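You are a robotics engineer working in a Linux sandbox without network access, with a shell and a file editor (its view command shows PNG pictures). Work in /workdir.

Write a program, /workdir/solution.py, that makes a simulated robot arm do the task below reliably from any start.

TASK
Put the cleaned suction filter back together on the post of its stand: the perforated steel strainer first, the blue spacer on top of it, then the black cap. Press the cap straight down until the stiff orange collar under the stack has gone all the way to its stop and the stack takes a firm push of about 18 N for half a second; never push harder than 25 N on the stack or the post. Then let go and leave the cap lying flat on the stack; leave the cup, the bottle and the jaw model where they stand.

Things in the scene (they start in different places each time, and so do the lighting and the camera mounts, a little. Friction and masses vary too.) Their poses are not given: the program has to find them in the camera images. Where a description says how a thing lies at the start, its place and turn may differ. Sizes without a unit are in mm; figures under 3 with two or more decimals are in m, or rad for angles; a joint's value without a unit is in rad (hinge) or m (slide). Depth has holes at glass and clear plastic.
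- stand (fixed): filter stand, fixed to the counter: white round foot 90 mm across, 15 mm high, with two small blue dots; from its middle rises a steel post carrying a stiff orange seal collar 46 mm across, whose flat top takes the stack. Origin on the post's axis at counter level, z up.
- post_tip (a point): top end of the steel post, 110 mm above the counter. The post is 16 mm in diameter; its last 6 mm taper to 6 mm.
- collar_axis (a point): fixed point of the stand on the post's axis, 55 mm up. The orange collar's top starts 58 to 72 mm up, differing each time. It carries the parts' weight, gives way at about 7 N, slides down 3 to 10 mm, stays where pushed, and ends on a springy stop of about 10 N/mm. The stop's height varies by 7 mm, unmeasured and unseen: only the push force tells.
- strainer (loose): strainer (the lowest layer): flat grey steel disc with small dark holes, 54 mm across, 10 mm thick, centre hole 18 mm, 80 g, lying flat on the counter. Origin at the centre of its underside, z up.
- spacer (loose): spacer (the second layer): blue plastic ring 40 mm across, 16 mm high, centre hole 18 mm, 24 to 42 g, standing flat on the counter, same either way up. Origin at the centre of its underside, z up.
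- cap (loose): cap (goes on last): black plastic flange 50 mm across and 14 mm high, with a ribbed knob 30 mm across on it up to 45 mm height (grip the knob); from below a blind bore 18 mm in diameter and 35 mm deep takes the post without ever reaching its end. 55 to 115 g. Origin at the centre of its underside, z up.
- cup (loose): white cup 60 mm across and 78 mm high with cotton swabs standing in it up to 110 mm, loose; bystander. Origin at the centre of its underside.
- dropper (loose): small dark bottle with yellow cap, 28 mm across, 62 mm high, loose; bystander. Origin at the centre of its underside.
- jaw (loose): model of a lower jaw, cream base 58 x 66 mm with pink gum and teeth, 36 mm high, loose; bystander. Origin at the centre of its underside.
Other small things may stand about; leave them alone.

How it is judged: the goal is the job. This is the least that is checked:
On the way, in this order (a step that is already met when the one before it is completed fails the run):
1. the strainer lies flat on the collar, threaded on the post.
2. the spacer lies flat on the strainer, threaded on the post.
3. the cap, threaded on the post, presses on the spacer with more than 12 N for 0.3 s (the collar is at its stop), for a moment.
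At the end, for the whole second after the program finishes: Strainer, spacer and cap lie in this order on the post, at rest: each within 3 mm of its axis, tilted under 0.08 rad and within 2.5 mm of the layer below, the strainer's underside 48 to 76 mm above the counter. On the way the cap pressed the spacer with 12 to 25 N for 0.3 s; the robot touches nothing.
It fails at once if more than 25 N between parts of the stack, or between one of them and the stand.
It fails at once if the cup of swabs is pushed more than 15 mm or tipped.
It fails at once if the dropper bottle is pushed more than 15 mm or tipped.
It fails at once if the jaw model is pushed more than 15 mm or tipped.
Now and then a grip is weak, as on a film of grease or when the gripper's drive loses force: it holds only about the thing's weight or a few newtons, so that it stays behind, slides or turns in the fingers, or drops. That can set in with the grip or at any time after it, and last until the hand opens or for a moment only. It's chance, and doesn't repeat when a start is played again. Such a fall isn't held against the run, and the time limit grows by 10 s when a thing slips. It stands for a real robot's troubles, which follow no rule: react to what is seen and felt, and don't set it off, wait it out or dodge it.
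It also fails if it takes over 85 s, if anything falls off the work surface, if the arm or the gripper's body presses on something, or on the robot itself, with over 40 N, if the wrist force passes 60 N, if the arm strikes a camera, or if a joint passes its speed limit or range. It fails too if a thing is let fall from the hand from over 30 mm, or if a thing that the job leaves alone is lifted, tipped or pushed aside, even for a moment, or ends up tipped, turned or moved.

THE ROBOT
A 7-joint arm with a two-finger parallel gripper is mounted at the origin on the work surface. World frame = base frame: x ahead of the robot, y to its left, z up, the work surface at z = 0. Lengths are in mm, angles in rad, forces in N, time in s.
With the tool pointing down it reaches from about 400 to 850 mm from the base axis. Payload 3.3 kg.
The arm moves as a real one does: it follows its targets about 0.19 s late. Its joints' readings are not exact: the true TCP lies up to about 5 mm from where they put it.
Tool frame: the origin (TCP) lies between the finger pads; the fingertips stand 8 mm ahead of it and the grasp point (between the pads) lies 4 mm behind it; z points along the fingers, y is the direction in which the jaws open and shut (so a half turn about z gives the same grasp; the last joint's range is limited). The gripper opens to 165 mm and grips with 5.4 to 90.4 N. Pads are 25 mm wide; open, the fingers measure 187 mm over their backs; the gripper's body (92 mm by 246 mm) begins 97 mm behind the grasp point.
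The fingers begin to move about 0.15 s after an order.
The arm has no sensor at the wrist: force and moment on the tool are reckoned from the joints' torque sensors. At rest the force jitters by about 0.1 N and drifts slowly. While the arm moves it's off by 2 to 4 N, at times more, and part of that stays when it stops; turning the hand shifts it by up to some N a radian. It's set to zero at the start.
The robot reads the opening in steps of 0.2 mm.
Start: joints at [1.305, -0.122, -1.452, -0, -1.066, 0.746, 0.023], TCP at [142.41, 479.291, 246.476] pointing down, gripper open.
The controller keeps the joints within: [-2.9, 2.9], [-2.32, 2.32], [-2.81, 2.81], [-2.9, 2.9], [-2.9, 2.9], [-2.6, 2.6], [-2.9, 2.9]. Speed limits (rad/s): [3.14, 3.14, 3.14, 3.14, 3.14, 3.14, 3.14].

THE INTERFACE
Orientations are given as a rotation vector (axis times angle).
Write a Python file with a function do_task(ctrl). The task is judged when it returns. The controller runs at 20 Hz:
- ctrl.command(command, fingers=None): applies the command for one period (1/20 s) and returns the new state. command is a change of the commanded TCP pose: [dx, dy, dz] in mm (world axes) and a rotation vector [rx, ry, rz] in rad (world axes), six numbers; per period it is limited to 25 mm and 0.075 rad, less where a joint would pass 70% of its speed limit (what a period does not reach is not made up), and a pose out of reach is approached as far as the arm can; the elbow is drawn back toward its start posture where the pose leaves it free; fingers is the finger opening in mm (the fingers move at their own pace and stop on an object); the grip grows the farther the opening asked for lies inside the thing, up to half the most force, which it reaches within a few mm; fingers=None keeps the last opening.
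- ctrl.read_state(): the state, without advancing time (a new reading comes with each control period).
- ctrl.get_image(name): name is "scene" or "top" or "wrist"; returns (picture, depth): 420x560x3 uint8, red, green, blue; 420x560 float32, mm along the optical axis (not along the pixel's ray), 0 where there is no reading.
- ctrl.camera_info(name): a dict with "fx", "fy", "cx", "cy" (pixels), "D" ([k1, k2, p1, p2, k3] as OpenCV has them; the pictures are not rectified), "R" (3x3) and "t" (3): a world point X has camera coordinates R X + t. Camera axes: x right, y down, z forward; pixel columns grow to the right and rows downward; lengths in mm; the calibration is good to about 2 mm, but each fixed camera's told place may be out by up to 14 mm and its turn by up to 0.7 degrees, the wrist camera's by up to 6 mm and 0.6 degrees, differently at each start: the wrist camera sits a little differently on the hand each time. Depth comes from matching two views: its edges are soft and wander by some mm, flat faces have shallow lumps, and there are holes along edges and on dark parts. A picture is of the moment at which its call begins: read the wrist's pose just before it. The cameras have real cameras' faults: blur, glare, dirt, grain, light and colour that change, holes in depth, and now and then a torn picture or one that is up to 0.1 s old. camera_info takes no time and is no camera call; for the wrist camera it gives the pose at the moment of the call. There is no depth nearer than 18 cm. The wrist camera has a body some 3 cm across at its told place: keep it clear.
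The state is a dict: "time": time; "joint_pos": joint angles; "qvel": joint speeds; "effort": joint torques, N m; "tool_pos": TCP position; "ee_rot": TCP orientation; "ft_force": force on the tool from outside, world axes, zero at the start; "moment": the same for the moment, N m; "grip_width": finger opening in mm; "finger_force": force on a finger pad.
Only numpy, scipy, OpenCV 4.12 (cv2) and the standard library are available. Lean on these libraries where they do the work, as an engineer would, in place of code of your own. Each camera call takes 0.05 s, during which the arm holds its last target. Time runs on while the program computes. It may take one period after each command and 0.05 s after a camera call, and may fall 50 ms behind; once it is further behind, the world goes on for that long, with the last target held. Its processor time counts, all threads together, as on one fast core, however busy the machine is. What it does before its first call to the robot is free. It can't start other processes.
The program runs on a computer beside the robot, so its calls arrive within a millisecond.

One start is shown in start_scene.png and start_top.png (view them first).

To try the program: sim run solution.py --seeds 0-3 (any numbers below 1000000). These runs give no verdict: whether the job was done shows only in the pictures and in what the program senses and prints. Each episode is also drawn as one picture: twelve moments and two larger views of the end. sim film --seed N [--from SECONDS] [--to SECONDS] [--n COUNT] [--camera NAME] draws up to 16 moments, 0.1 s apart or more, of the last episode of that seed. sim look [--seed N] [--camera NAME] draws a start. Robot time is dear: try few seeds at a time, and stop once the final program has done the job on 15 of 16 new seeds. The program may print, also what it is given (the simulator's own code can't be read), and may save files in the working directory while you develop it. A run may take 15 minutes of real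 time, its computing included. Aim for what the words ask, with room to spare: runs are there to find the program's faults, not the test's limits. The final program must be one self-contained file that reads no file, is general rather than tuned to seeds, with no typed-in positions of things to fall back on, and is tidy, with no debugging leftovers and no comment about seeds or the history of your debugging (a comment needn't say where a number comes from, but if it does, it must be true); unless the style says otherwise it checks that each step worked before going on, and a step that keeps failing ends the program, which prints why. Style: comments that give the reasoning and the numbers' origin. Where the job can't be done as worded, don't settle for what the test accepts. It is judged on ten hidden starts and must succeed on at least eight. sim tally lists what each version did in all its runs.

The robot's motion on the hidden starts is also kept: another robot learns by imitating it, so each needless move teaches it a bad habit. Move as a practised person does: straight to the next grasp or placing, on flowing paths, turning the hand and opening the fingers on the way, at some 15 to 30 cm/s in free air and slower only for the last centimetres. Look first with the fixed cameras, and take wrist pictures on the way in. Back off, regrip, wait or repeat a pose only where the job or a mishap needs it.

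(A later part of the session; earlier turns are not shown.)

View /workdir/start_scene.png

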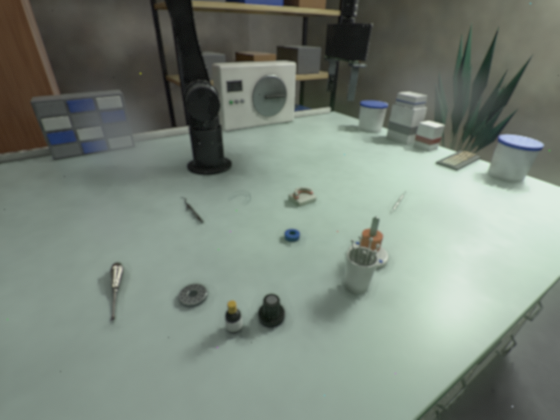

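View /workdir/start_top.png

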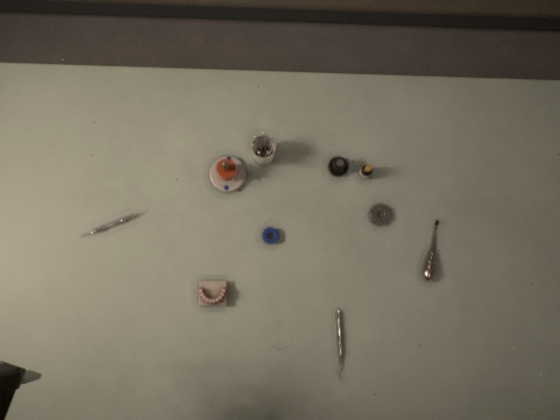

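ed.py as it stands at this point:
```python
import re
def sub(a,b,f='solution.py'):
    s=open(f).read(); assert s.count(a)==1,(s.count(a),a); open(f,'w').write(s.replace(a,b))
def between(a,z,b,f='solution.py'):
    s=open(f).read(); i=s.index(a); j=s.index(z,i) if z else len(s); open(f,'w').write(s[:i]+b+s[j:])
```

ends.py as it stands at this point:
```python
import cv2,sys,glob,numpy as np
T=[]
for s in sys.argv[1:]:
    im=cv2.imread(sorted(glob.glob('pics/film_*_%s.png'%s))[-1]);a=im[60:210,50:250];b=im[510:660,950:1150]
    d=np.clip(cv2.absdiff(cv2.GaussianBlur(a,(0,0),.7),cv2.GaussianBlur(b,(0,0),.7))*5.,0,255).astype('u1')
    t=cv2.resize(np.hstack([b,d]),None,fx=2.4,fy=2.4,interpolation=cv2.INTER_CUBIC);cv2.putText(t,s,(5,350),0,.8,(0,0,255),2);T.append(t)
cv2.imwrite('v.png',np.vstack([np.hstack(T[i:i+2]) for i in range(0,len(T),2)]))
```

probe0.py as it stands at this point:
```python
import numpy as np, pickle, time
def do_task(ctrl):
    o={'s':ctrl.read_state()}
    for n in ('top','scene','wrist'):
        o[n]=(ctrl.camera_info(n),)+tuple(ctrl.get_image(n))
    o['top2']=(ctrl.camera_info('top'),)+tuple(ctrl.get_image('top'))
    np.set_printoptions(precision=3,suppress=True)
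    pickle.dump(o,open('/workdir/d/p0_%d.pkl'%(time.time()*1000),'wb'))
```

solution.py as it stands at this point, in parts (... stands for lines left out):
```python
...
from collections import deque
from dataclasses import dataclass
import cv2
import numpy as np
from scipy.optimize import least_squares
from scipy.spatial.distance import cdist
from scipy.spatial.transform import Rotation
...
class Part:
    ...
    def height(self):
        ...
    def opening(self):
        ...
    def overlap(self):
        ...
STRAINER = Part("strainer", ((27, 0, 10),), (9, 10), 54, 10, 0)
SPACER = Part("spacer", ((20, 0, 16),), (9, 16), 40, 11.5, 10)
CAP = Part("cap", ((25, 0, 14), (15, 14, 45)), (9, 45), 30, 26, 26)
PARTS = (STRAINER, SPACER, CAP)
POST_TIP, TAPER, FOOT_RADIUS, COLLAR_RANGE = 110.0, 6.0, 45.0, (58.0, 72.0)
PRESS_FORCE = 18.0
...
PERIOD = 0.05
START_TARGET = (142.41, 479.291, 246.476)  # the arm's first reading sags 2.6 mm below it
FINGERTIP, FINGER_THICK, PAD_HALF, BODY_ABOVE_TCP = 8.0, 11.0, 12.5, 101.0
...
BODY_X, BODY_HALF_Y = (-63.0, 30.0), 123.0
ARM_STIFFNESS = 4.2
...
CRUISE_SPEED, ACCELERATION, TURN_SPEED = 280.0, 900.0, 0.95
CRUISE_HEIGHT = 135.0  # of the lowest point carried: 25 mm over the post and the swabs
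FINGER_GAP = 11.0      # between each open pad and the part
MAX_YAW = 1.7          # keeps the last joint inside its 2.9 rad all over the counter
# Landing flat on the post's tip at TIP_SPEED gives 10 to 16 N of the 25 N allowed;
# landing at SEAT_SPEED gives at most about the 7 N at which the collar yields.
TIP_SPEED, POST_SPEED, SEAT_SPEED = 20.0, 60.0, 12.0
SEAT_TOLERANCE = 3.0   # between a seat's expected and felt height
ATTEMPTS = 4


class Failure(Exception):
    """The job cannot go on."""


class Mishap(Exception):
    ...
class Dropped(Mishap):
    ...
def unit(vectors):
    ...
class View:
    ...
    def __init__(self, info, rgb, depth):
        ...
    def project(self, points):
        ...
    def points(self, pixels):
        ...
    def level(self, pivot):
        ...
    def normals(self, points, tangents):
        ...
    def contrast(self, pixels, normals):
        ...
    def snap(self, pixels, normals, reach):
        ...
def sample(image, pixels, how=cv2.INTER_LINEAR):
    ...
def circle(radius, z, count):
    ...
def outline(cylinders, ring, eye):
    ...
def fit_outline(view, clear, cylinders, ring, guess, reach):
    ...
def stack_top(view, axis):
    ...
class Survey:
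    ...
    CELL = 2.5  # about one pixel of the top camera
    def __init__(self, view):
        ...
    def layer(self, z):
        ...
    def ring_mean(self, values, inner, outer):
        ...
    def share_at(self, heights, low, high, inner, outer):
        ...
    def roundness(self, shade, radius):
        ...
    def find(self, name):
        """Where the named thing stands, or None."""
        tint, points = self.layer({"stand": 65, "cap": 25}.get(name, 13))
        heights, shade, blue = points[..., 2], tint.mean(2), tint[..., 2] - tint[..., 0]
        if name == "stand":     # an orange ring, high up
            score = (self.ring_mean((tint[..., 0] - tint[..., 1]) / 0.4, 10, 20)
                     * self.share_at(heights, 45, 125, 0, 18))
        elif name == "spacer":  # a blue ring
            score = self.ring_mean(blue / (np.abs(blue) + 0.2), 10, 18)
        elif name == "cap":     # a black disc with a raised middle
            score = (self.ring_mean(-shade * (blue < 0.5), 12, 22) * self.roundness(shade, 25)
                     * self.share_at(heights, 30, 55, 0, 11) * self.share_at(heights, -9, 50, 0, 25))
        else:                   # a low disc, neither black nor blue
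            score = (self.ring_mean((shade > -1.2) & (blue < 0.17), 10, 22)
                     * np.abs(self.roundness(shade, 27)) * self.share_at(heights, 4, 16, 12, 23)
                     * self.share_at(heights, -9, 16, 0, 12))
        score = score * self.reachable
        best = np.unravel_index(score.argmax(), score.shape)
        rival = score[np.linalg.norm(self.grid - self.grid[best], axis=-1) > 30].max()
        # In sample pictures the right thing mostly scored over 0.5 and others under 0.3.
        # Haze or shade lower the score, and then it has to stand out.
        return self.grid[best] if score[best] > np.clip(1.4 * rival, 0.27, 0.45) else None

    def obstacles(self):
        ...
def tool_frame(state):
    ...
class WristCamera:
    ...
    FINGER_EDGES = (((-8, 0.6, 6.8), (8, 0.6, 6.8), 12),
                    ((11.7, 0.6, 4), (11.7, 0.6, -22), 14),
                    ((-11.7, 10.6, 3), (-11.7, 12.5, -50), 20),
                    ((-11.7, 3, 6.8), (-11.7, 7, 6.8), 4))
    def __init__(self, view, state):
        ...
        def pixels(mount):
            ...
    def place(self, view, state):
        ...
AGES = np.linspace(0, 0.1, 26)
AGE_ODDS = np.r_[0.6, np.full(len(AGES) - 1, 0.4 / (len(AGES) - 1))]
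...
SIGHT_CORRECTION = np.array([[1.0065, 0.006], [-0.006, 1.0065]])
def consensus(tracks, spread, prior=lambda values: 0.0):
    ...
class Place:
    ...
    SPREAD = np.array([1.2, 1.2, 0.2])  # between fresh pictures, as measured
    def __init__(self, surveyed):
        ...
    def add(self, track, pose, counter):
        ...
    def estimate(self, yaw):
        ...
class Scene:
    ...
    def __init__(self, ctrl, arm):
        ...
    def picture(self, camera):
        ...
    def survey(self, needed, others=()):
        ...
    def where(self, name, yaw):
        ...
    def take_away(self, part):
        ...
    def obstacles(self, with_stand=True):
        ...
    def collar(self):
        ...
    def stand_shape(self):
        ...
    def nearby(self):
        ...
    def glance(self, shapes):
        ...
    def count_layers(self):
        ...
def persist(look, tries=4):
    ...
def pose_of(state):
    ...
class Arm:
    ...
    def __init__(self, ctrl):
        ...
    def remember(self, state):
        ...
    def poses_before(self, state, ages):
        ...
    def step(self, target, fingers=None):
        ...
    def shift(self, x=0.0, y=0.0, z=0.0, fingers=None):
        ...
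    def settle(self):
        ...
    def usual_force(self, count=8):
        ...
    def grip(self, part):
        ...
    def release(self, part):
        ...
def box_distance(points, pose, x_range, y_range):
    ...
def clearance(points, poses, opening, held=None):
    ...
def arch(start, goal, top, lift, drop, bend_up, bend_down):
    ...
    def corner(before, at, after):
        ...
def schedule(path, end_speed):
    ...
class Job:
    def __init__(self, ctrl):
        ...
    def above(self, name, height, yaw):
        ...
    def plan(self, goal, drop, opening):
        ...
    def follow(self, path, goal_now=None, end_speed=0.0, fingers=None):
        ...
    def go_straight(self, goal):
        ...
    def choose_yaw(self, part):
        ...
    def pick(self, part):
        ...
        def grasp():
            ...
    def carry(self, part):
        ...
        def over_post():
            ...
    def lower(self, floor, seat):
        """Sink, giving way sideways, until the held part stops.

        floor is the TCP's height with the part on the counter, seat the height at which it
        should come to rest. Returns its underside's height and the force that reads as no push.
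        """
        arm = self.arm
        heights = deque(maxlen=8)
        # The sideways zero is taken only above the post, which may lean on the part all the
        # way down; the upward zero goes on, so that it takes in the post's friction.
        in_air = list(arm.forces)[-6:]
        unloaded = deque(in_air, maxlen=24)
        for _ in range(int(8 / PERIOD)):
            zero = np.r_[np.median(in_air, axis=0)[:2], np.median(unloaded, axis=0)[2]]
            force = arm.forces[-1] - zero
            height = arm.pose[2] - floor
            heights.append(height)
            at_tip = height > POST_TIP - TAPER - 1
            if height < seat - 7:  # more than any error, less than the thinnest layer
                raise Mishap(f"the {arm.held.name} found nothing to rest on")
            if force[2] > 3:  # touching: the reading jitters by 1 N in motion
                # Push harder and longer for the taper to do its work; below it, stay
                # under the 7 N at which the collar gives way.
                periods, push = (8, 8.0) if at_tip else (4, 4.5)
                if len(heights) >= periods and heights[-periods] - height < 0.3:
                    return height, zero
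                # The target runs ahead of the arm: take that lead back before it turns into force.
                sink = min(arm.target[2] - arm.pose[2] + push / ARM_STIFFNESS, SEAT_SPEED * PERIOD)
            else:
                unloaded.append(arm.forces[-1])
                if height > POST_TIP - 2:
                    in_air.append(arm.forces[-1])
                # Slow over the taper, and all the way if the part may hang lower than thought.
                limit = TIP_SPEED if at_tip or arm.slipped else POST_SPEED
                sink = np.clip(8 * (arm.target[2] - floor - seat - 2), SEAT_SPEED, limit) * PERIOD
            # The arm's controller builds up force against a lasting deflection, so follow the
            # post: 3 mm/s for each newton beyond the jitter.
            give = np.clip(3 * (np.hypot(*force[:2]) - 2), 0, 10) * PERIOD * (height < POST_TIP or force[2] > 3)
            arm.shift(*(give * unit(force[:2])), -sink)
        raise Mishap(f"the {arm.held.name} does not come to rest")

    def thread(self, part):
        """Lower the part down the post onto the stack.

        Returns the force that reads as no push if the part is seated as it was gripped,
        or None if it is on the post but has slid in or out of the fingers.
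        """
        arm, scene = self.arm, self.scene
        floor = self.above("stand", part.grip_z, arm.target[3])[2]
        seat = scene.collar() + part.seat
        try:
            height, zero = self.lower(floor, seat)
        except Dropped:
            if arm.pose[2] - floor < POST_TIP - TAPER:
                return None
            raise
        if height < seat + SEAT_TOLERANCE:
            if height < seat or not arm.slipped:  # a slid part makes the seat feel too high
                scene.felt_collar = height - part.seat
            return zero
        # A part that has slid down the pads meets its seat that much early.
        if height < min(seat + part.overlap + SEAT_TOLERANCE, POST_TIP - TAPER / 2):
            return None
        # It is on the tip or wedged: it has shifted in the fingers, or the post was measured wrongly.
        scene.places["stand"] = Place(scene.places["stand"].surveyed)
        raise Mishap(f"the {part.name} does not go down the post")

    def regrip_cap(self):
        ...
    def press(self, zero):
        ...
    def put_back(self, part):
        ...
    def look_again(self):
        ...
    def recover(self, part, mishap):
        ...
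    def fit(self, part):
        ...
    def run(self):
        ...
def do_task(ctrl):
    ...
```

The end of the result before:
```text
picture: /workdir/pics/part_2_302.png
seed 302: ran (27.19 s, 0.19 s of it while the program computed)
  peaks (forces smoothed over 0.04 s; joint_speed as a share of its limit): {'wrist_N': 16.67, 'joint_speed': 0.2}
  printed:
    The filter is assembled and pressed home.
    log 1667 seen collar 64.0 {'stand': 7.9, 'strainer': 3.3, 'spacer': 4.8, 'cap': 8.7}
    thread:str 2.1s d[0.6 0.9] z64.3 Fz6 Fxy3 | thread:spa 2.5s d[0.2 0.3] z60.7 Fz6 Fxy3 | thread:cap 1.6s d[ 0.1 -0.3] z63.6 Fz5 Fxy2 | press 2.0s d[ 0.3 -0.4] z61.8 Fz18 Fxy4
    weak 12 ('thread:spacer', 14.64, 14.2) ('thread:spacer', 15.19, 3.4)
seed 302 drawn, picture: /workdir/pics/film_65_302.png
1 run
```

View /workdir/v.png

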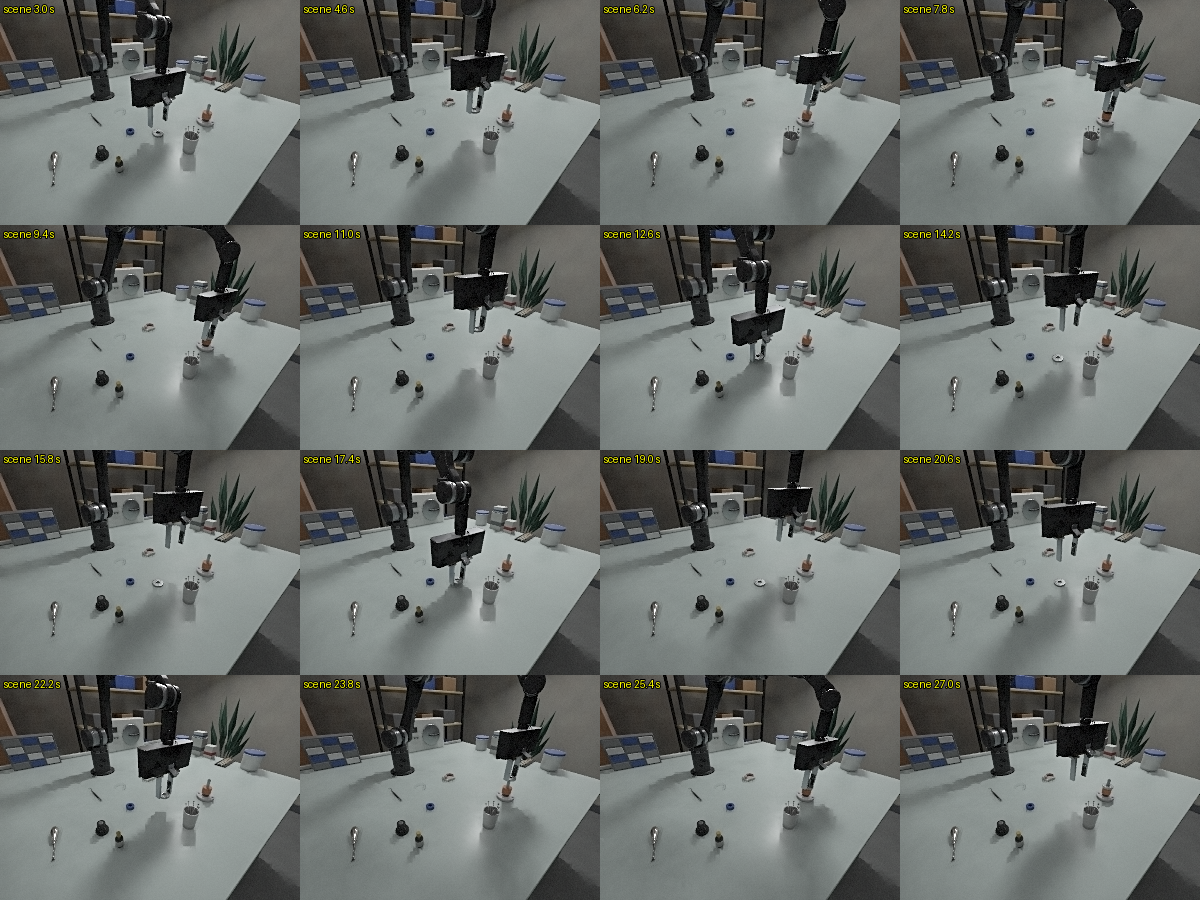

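```bash
cd /workdir; python3 - <<'E'
from ed import *
sub("""            if height < seat - 7:  # more than any error, less than the thinnest layer
                raise Mishap(f"the {arm.held.name} found nothing to rest on")
""","""            # Weak fingers slide on past a seated part with next to no force.
            if height < seat - (2 if arm.slipped else OVERRUN):
                return height, zero
""")
sub("""        if height < seat + SEAT_TOLERANCE:
            if height < seat or not arm.slipped:  # a slid part makes the seat feel too high
""","""        if height < seat - OVERRUN:
            if part is STRAINER:  # the collar cannot be missing, so the fingers slid
                return None
            raise Mishap(f"the {part.name} found nothing to rest on")
        if height < seat + SEAT_TOLERANCE:
            if not arm.slipped:  # only a sound grip tells the seat's height
""")
sub("ATTEMPTS = 4","OVERRUN = 8.0          # past a seat: more than any error, less than the thinnest layer\nATTEMPTS = 4")
sub("until the held part stops.","until the held part stops or has passed its seat.")
E
sim run solution.py --seeds 400-407 | grep -v -e "printed:" -e drawn| sed 's/peaks (.*limit)://'; python3 ends.py $(seq 400 407)
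```

View /workdir/v.png

```text
seed 400: ran (26.3 s, 0.2 s of it while the program computed)
   {'wrist_N': 18.86, 'joint_speed': 0.24}
    Mishap: the spacer slipped out of the fingers.
    The filter is assembled and pressed home.
seed 401: ran (23.97 s, 0.22 s of it while the program computed)
   {'wrist_N': 17.97, 'joint_speed': 0.25}
    The filter is assembled and pressed home.
seed 402: ran (26.32 s, 0.22 s of it while the program computed)
   {'wrist_N': 17.9, 'joint_speed': 0.48}
    The filter is assembled and pressed home.
seed 403: ran (26.47 s, 0.22 s of it while the program computed)
   {'wrist_N': 17.39, 'joint_speed': 0.24}
    The filter is assembled and pressed home.
seed 404: ran (27.27 s, 0.12 s of it while the program computed)
   {'wrist_N': 16.39, 'joint_speed': 0.26}
    The filter is assembled and pressed home.
seed 405: ran (25.04 s, 0.19 s of it while the program computed)
   {'wrist_N': 16.3, 'joint_speed': 0.32}
    The filter is assembled and pressed home.
seed 406: ran (23.26 s, 0.16 s of it while the program computed)
   {'wrist_N': 19.0, 'joint_speed': 0.27}
    The filter is assembled and pressed home.
seed 407: ran (26.2 s, 0.2 s of it while the program computed)
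   {'wrist_N': 16.71, 'joint_speed': 0.21}
    The filter is assembled and pressed home.
8 run
```

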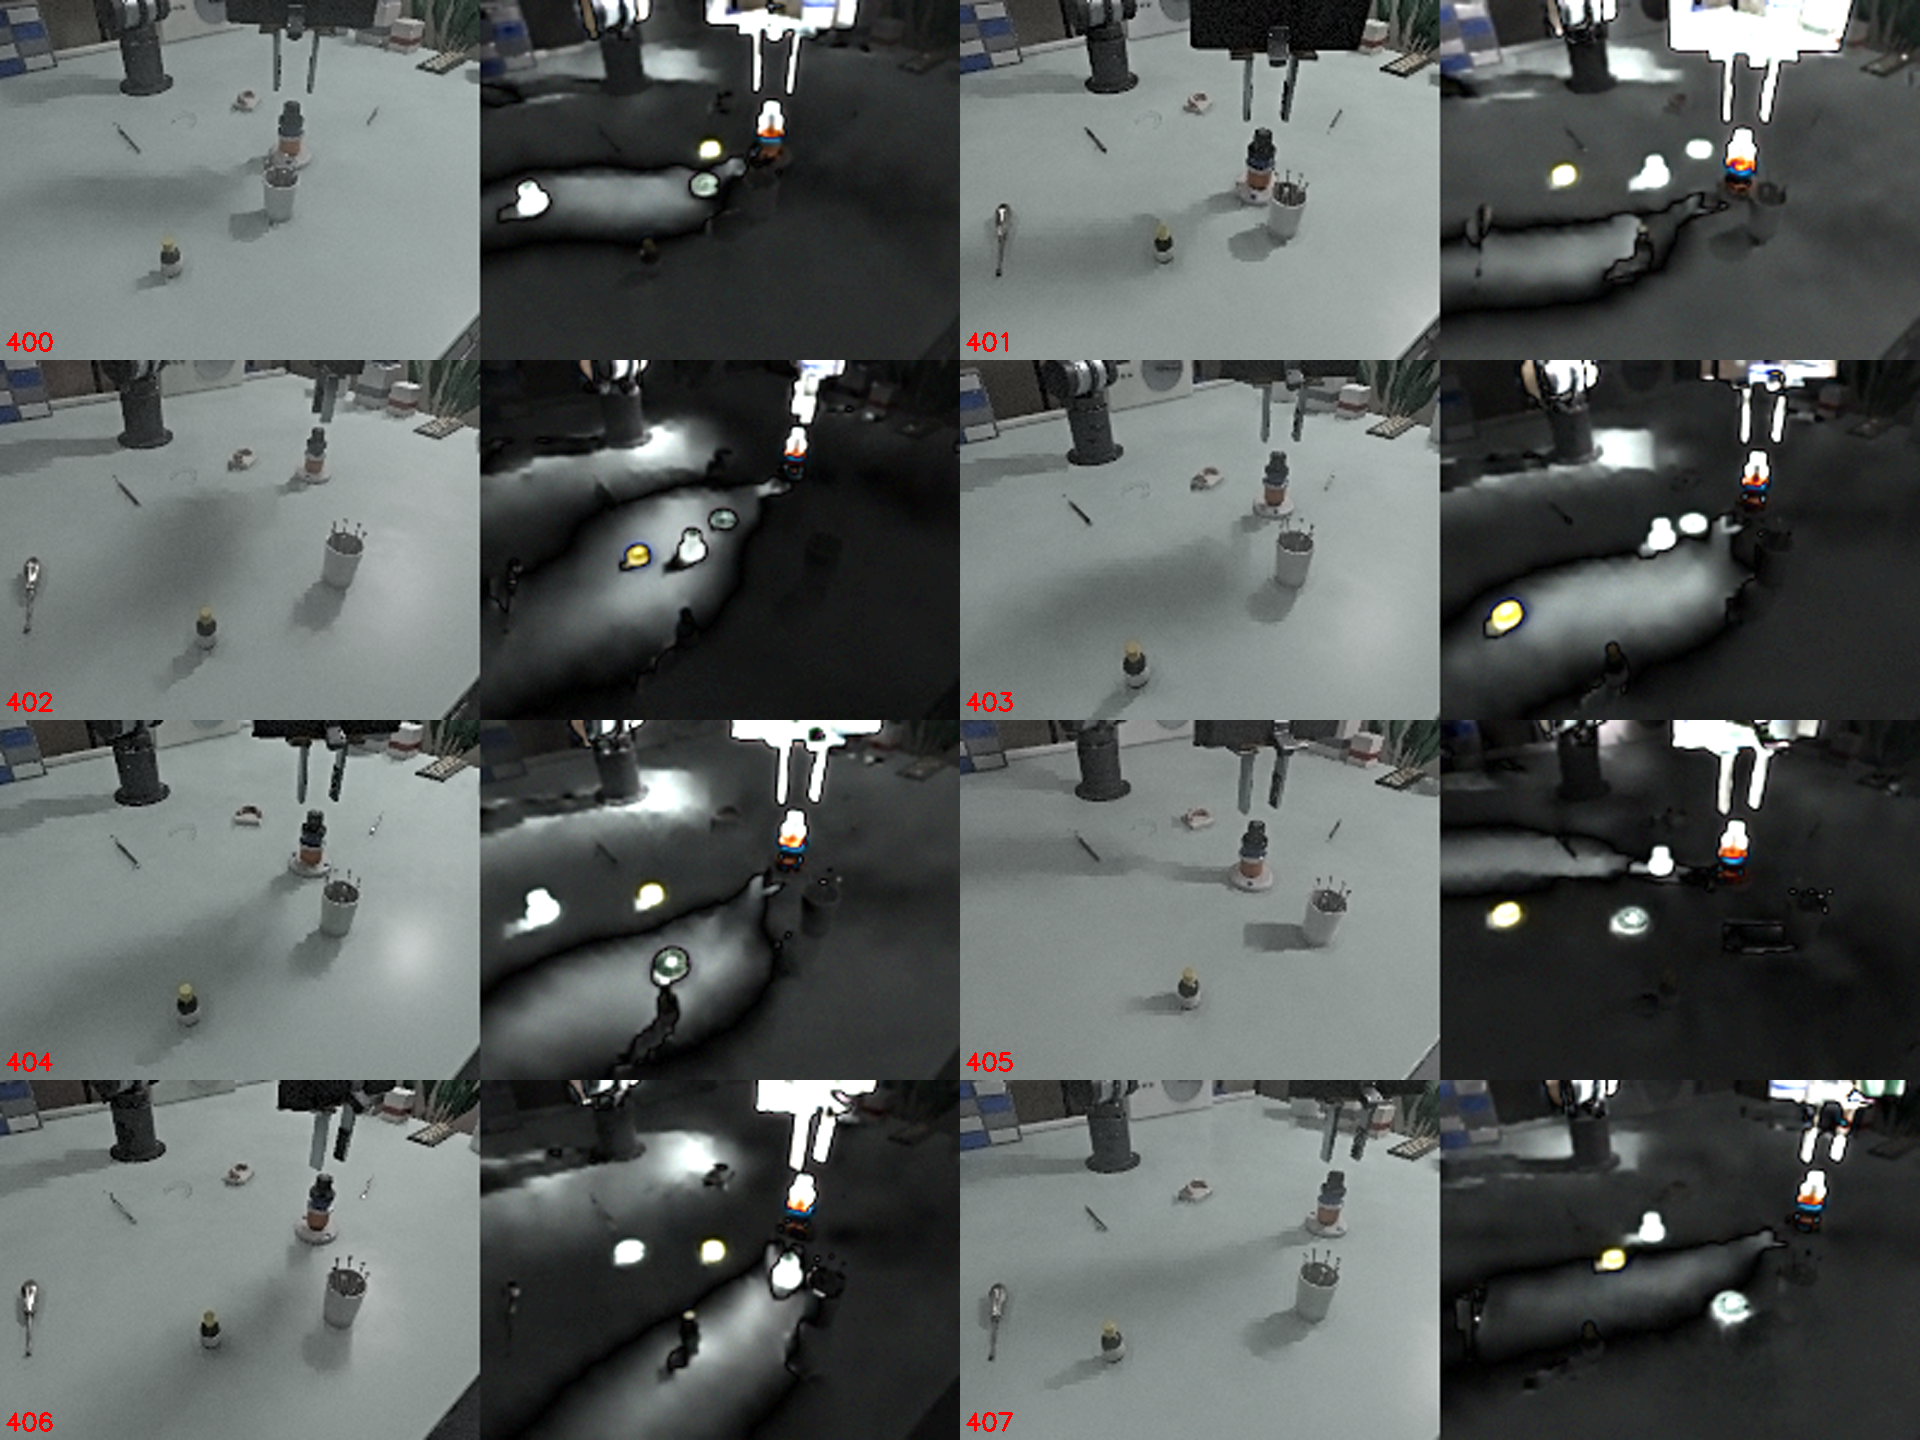

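```bash
cd /workdir; sim run solution.py --seeds 408-415 | grep -v -e "printed:" -e drawn| sed 's/peaks (.*limit)://'; python3 ends.py $(seq 408 415); cp pics/film_*_405.png v405.png
```

View /workdir/v.png

View /workdir/v405.png

```text
seed 408: ran (23.65 s, 0.2 s of it while the program computed)
   {'wrist_N': 18.36, 'joint_speed': 0.24}
    The filter is assembled and pressed home.
seed 409: ran (27.41 s, 0.21 s of it while the program computed)
   {'wrist_N': 18.33, 'joint_speed': 0.28}
    Mishap: the strainer slipped out of the fingers.
    The filter is assembled and pressed home.
seed 410: ran (24.48 s, 0.18 s of it while the program computed)
   {'wrist_N': 19.82, 'joint_speed': 0.28}
    The filter is assembled and pressed home.
seed 411: ran (2.1 s, 0.55 s of it while the program computed)
   {'wrist_N': 0.09, 'joint_speed': 0.0}
    Stopped: the cap is not to be seen standing on the counter.
seed 412: ran (25.65 s, 0.15 s of it while the program computed)
   {'wrist_N': 17.85, 'joint_speed': 0.33}
    The filter is assembled and pressed home.
seed 413: ran (29.11 s, 0.16 s of it while the program computed)
   {'wrist_N': 18.82, 'joint_speed': 0.32}
    The filter is assembled and pressed home.
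seed 414: ran (24.9 s, 0.2 s of it while the program computed)
   {'wrist_N': 18.04, 'joint_speed': 0.26}
    The filter is assembled and pressed home.
seed 415: ran (25.91 s, 0.16 s of it while the program computed)
   {'wrist_N': 19.07, 'joint_speed': 0.27}
    The filter is assembled and pressed home.
8 run
Traceback (most recent call last):
  File "/workdir/ends.py", line 4, in <module>
    im=cv2.imread(sorted(glob.glob('pics/film_*_%s.png'%s))[-1]);a=im[60:210,50:250];b=im[510:660,950:1150]
                  ~~~~~~~~~~~~~~~~~~~~~~~~~~~~~~~~~~~~~~~~~^^^^
IndexError: list index out of range
```

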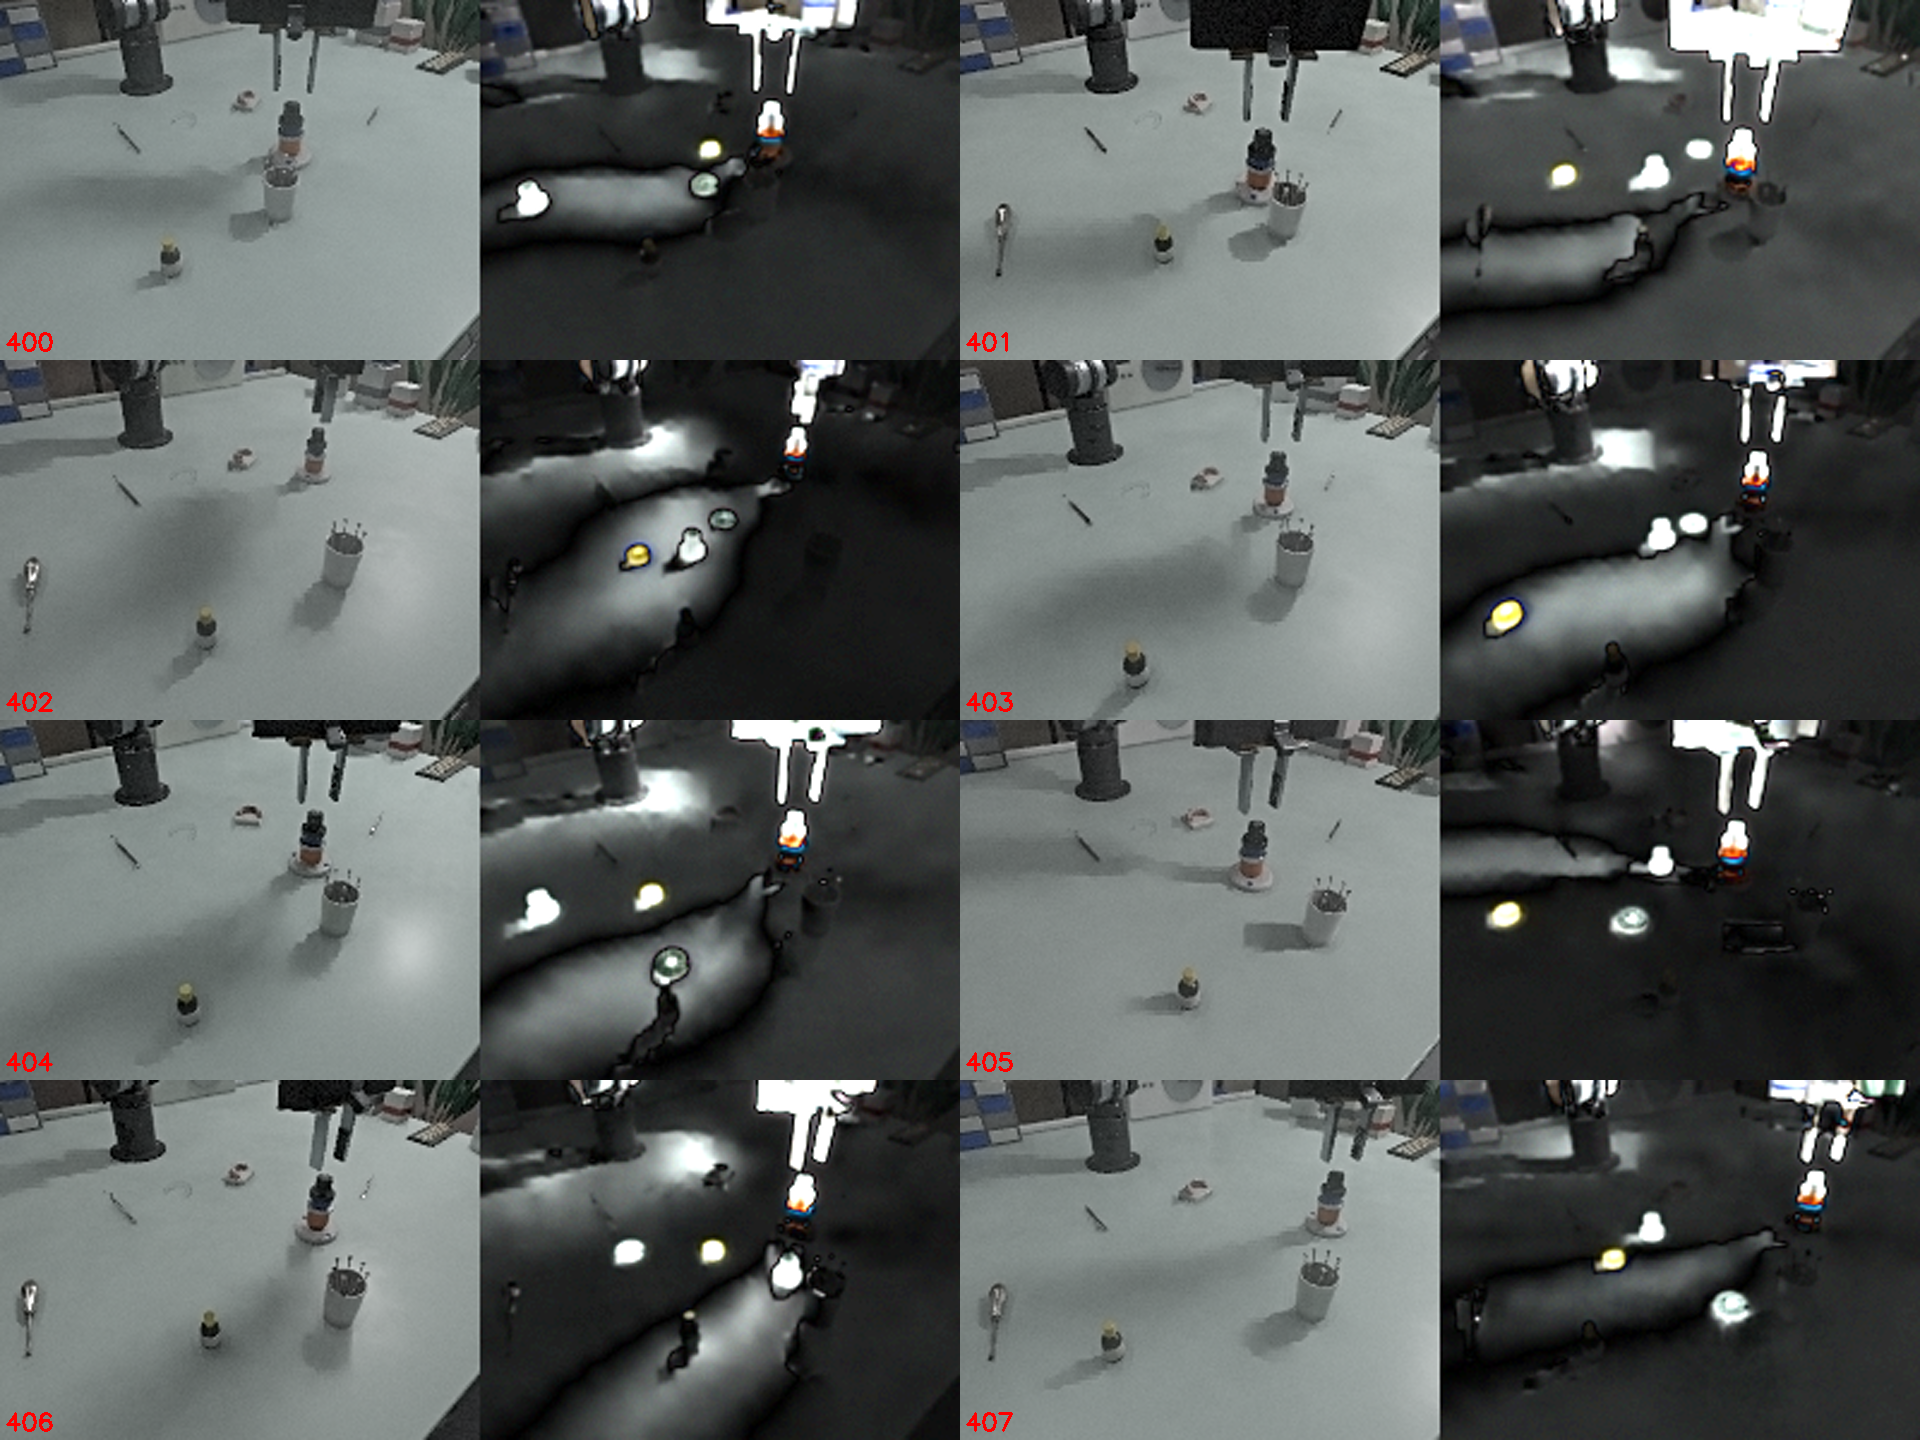

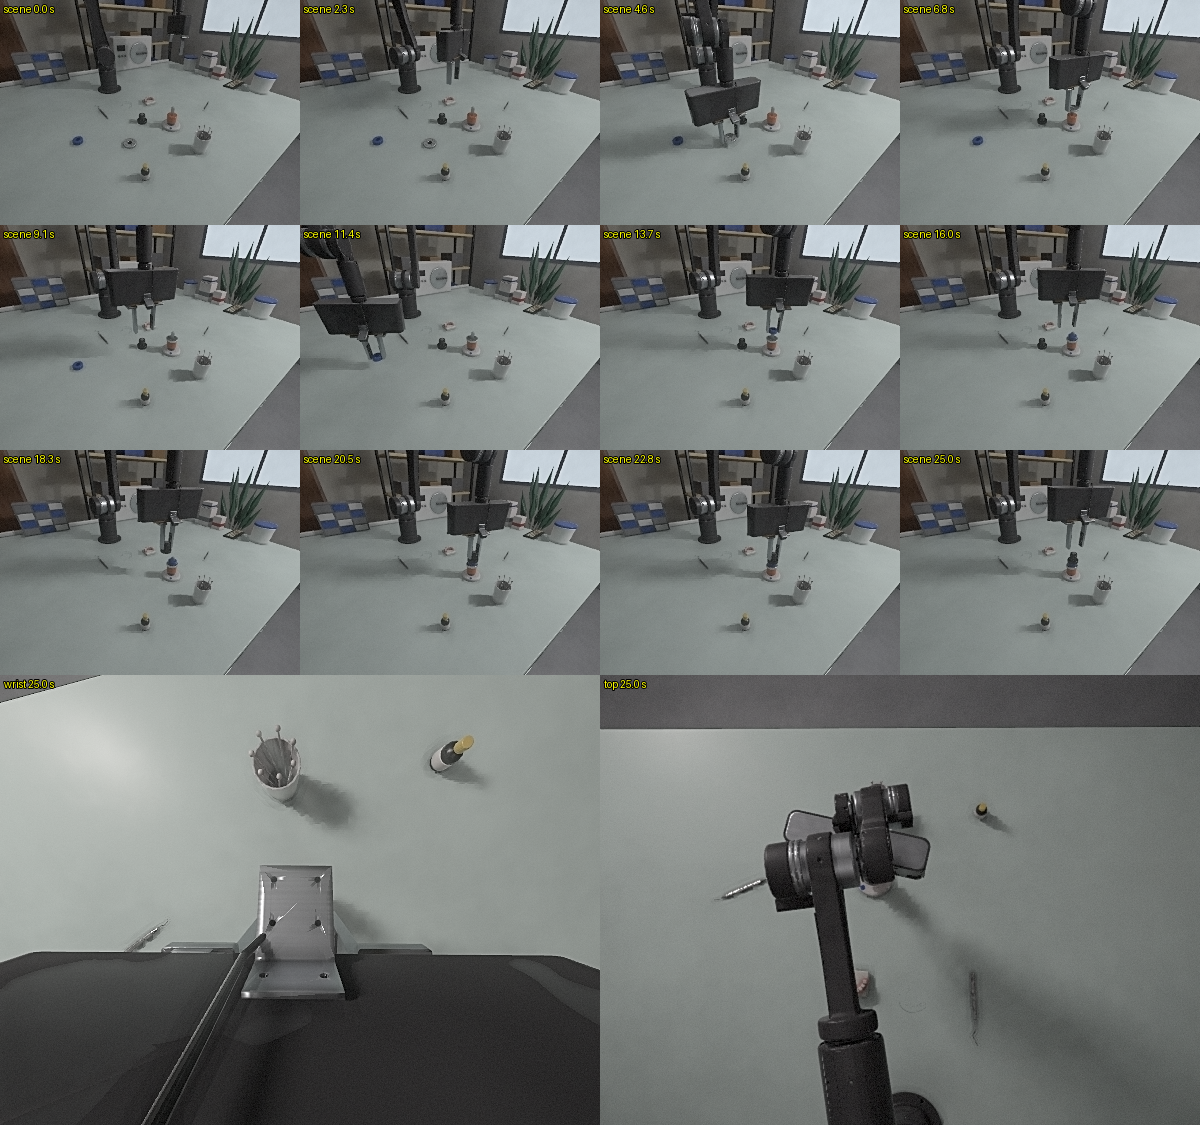

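```bash
cd /workdir; python3 ends.py 408 409 410 412 413 414 415 415; sim run probe0.py --seeds 411 | tail -1; cat > t5.py <<'E'
import pickle,glob
src=open('solution.py').read().replace("return self.grid[best] if score[best] > np.clip(1.4 * rival, 0.27, 0.45) else None","return self.grid[best],score[best],rival")
exec(src);o=pickle.load(open(sorted(glob.glob('d/p0_*'))[-1],'rb'))
for k in 'top','top2':
    S=Survey(View(*o[k]));print({n:S.find(n) for n in('stand','strainer','spacer','cap')})
cv2.imwrite('v2.png',cv2.resize(o['top'][1][...,::-1],None,fx=2,fy=2))
E
python3 t5.py
```

View /workdir/v.png

View /workdir/v2.png

```text
1 run
{'stand': (array([542.5, 125. ]), np.float32(0.9340579), np.float32(0.21175131)), 'strainer': (array([685. , -22.5]), np.float32(0.50523233), np.float32(0.17156115)), 'spacer': (array([ 435., -150.]), np.float32(0.69517136), np.float32(0.24172242)), 'cap': (array([510. , -37.5]), np.float32(0.20814176), np.float32(0.12320717))}
{'stand': (array([542.5, 125. ]), np.float32(0.9322693), np.float32(0.22477366)), 'strainer': (array([687.5, -22.5]), np.float32(0.46706325), np.float32(0.18459266)), 'spacer': (array([ 435., -150.]), np.float32(0.689831), np.float32(0.2427019)), 'cap': (array([510. , -37.5]), np.float32(0.2042054), np.float32(0.12472565))}
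```

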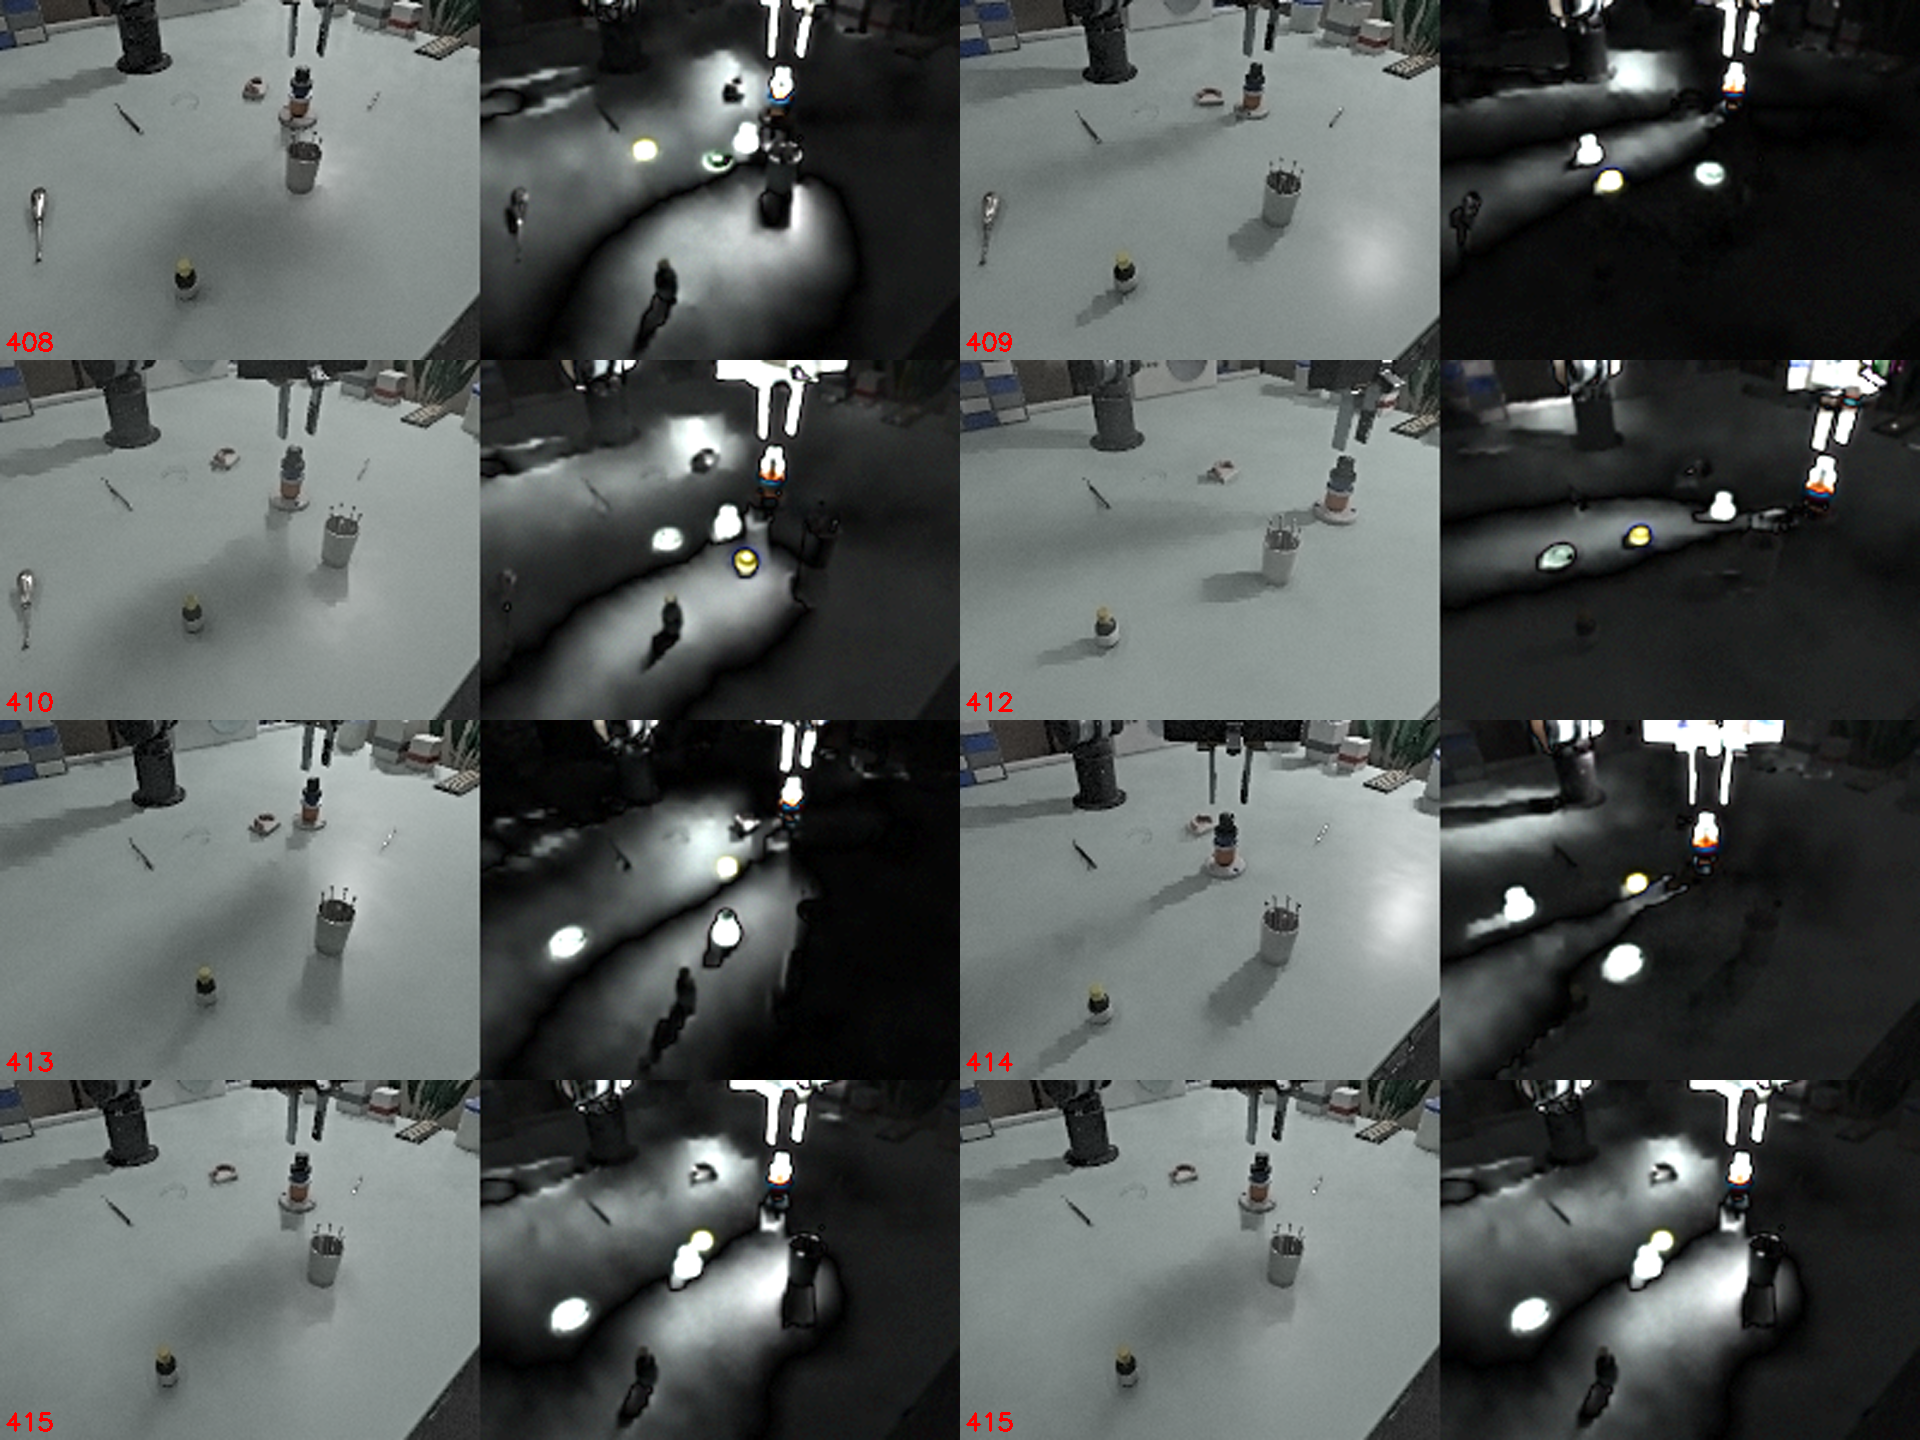

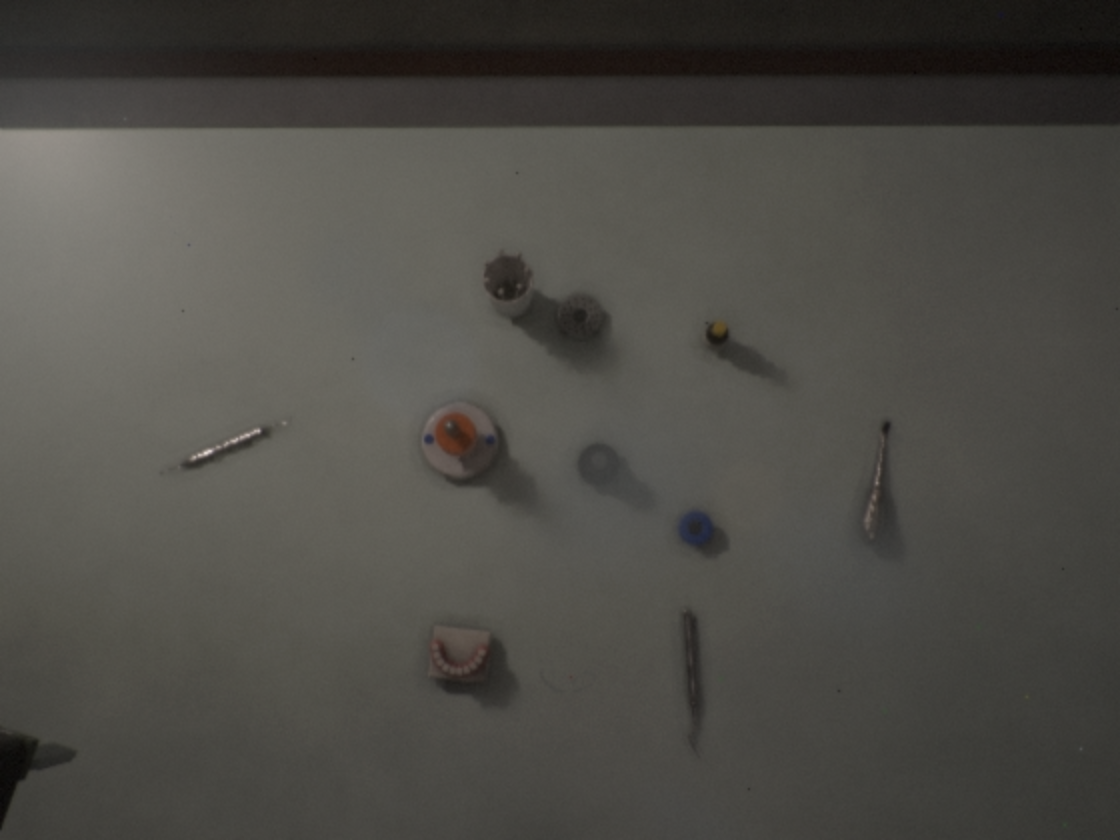

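```bash
cd /workdir; sim tally | tail -25; mkdir -p dev; for f in *.py; do [ $f = solution.py ] || mv $f dev/; done; rm -rf d v.png v2.png v405.png __pycache__; grep -n -i -E "seed|open\(|pickle" solution.py; ls
```

```text
versions 1-3: 38 runs
version 4, dev.py: 1 runs, on seeds 0; peak wrist force 13 N, highest fall 0 mm, largest shift of a thing to be left alone 0 mm
version 5, dev.py: 2 runs, on seeds 0-1; peak wrist force 16 N, highest fall 0 mm, largest shift of a thing to be left alone 0 mm
version 6, dev.py: 4 runs, on seeds 2-5; peak wrist force 20 N, highest fall 0 mm, largest shift of a thing to be left alone 0 mm
version 7, dev_off.py: 2 runs, on seeds 6-7; peak wrist force 13 N, highest fall 9 mm, largest shift of a thing to be left alone 0 mm
version 8, dev_off.py: 1 runs, on seeds 6; peak wrist force 20 N, highest fall 0 mm, largest shift of a thing to be left alone 0 mm
version 9, dev_dropA.py: 1 runs, on seeds 8; peak wrist force 18 N, highest fall 64 mm, largest shift of a thing to be left alone 0 mm
version 10, dev_dropB.py: 1 runs, on seeds 9; peak wrist force 16 N, highest fall 71 mm, largest shift of a thing to be left alone 0 mm
version 11, dev.py: 6 runs, on seeds 200-205; peak wrist force 18 N, highest fall 0 mm, largest shift of a thing to be left alone 0 mm
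version 12, dev_c.py: 1 runs, on seeds 104; peak wrist force 18 N, highest fall 27 mm, largest shift of a thing to be left alone 0 mm
version 13, solution.py: 8 runs, on seeds 300-307; peak wrist force 18 N, highest fall 18 mm, largest shift of a thing to be left alone 0 mm
version 14, dev.py: 1 runs, on seeds 302; peak wrist force 17 N, highest fall 0 mm, largest shift of a thing to be left alone 0 mm
version 15, solution.py as it stands: 16 runs, on seeds 400-415; peak wrist force 20 N, highest fall 0 mm, largest shift of a thing to be left alone 0 mm
dev
pics
solution.py
start_scene.png
start_top.png
```

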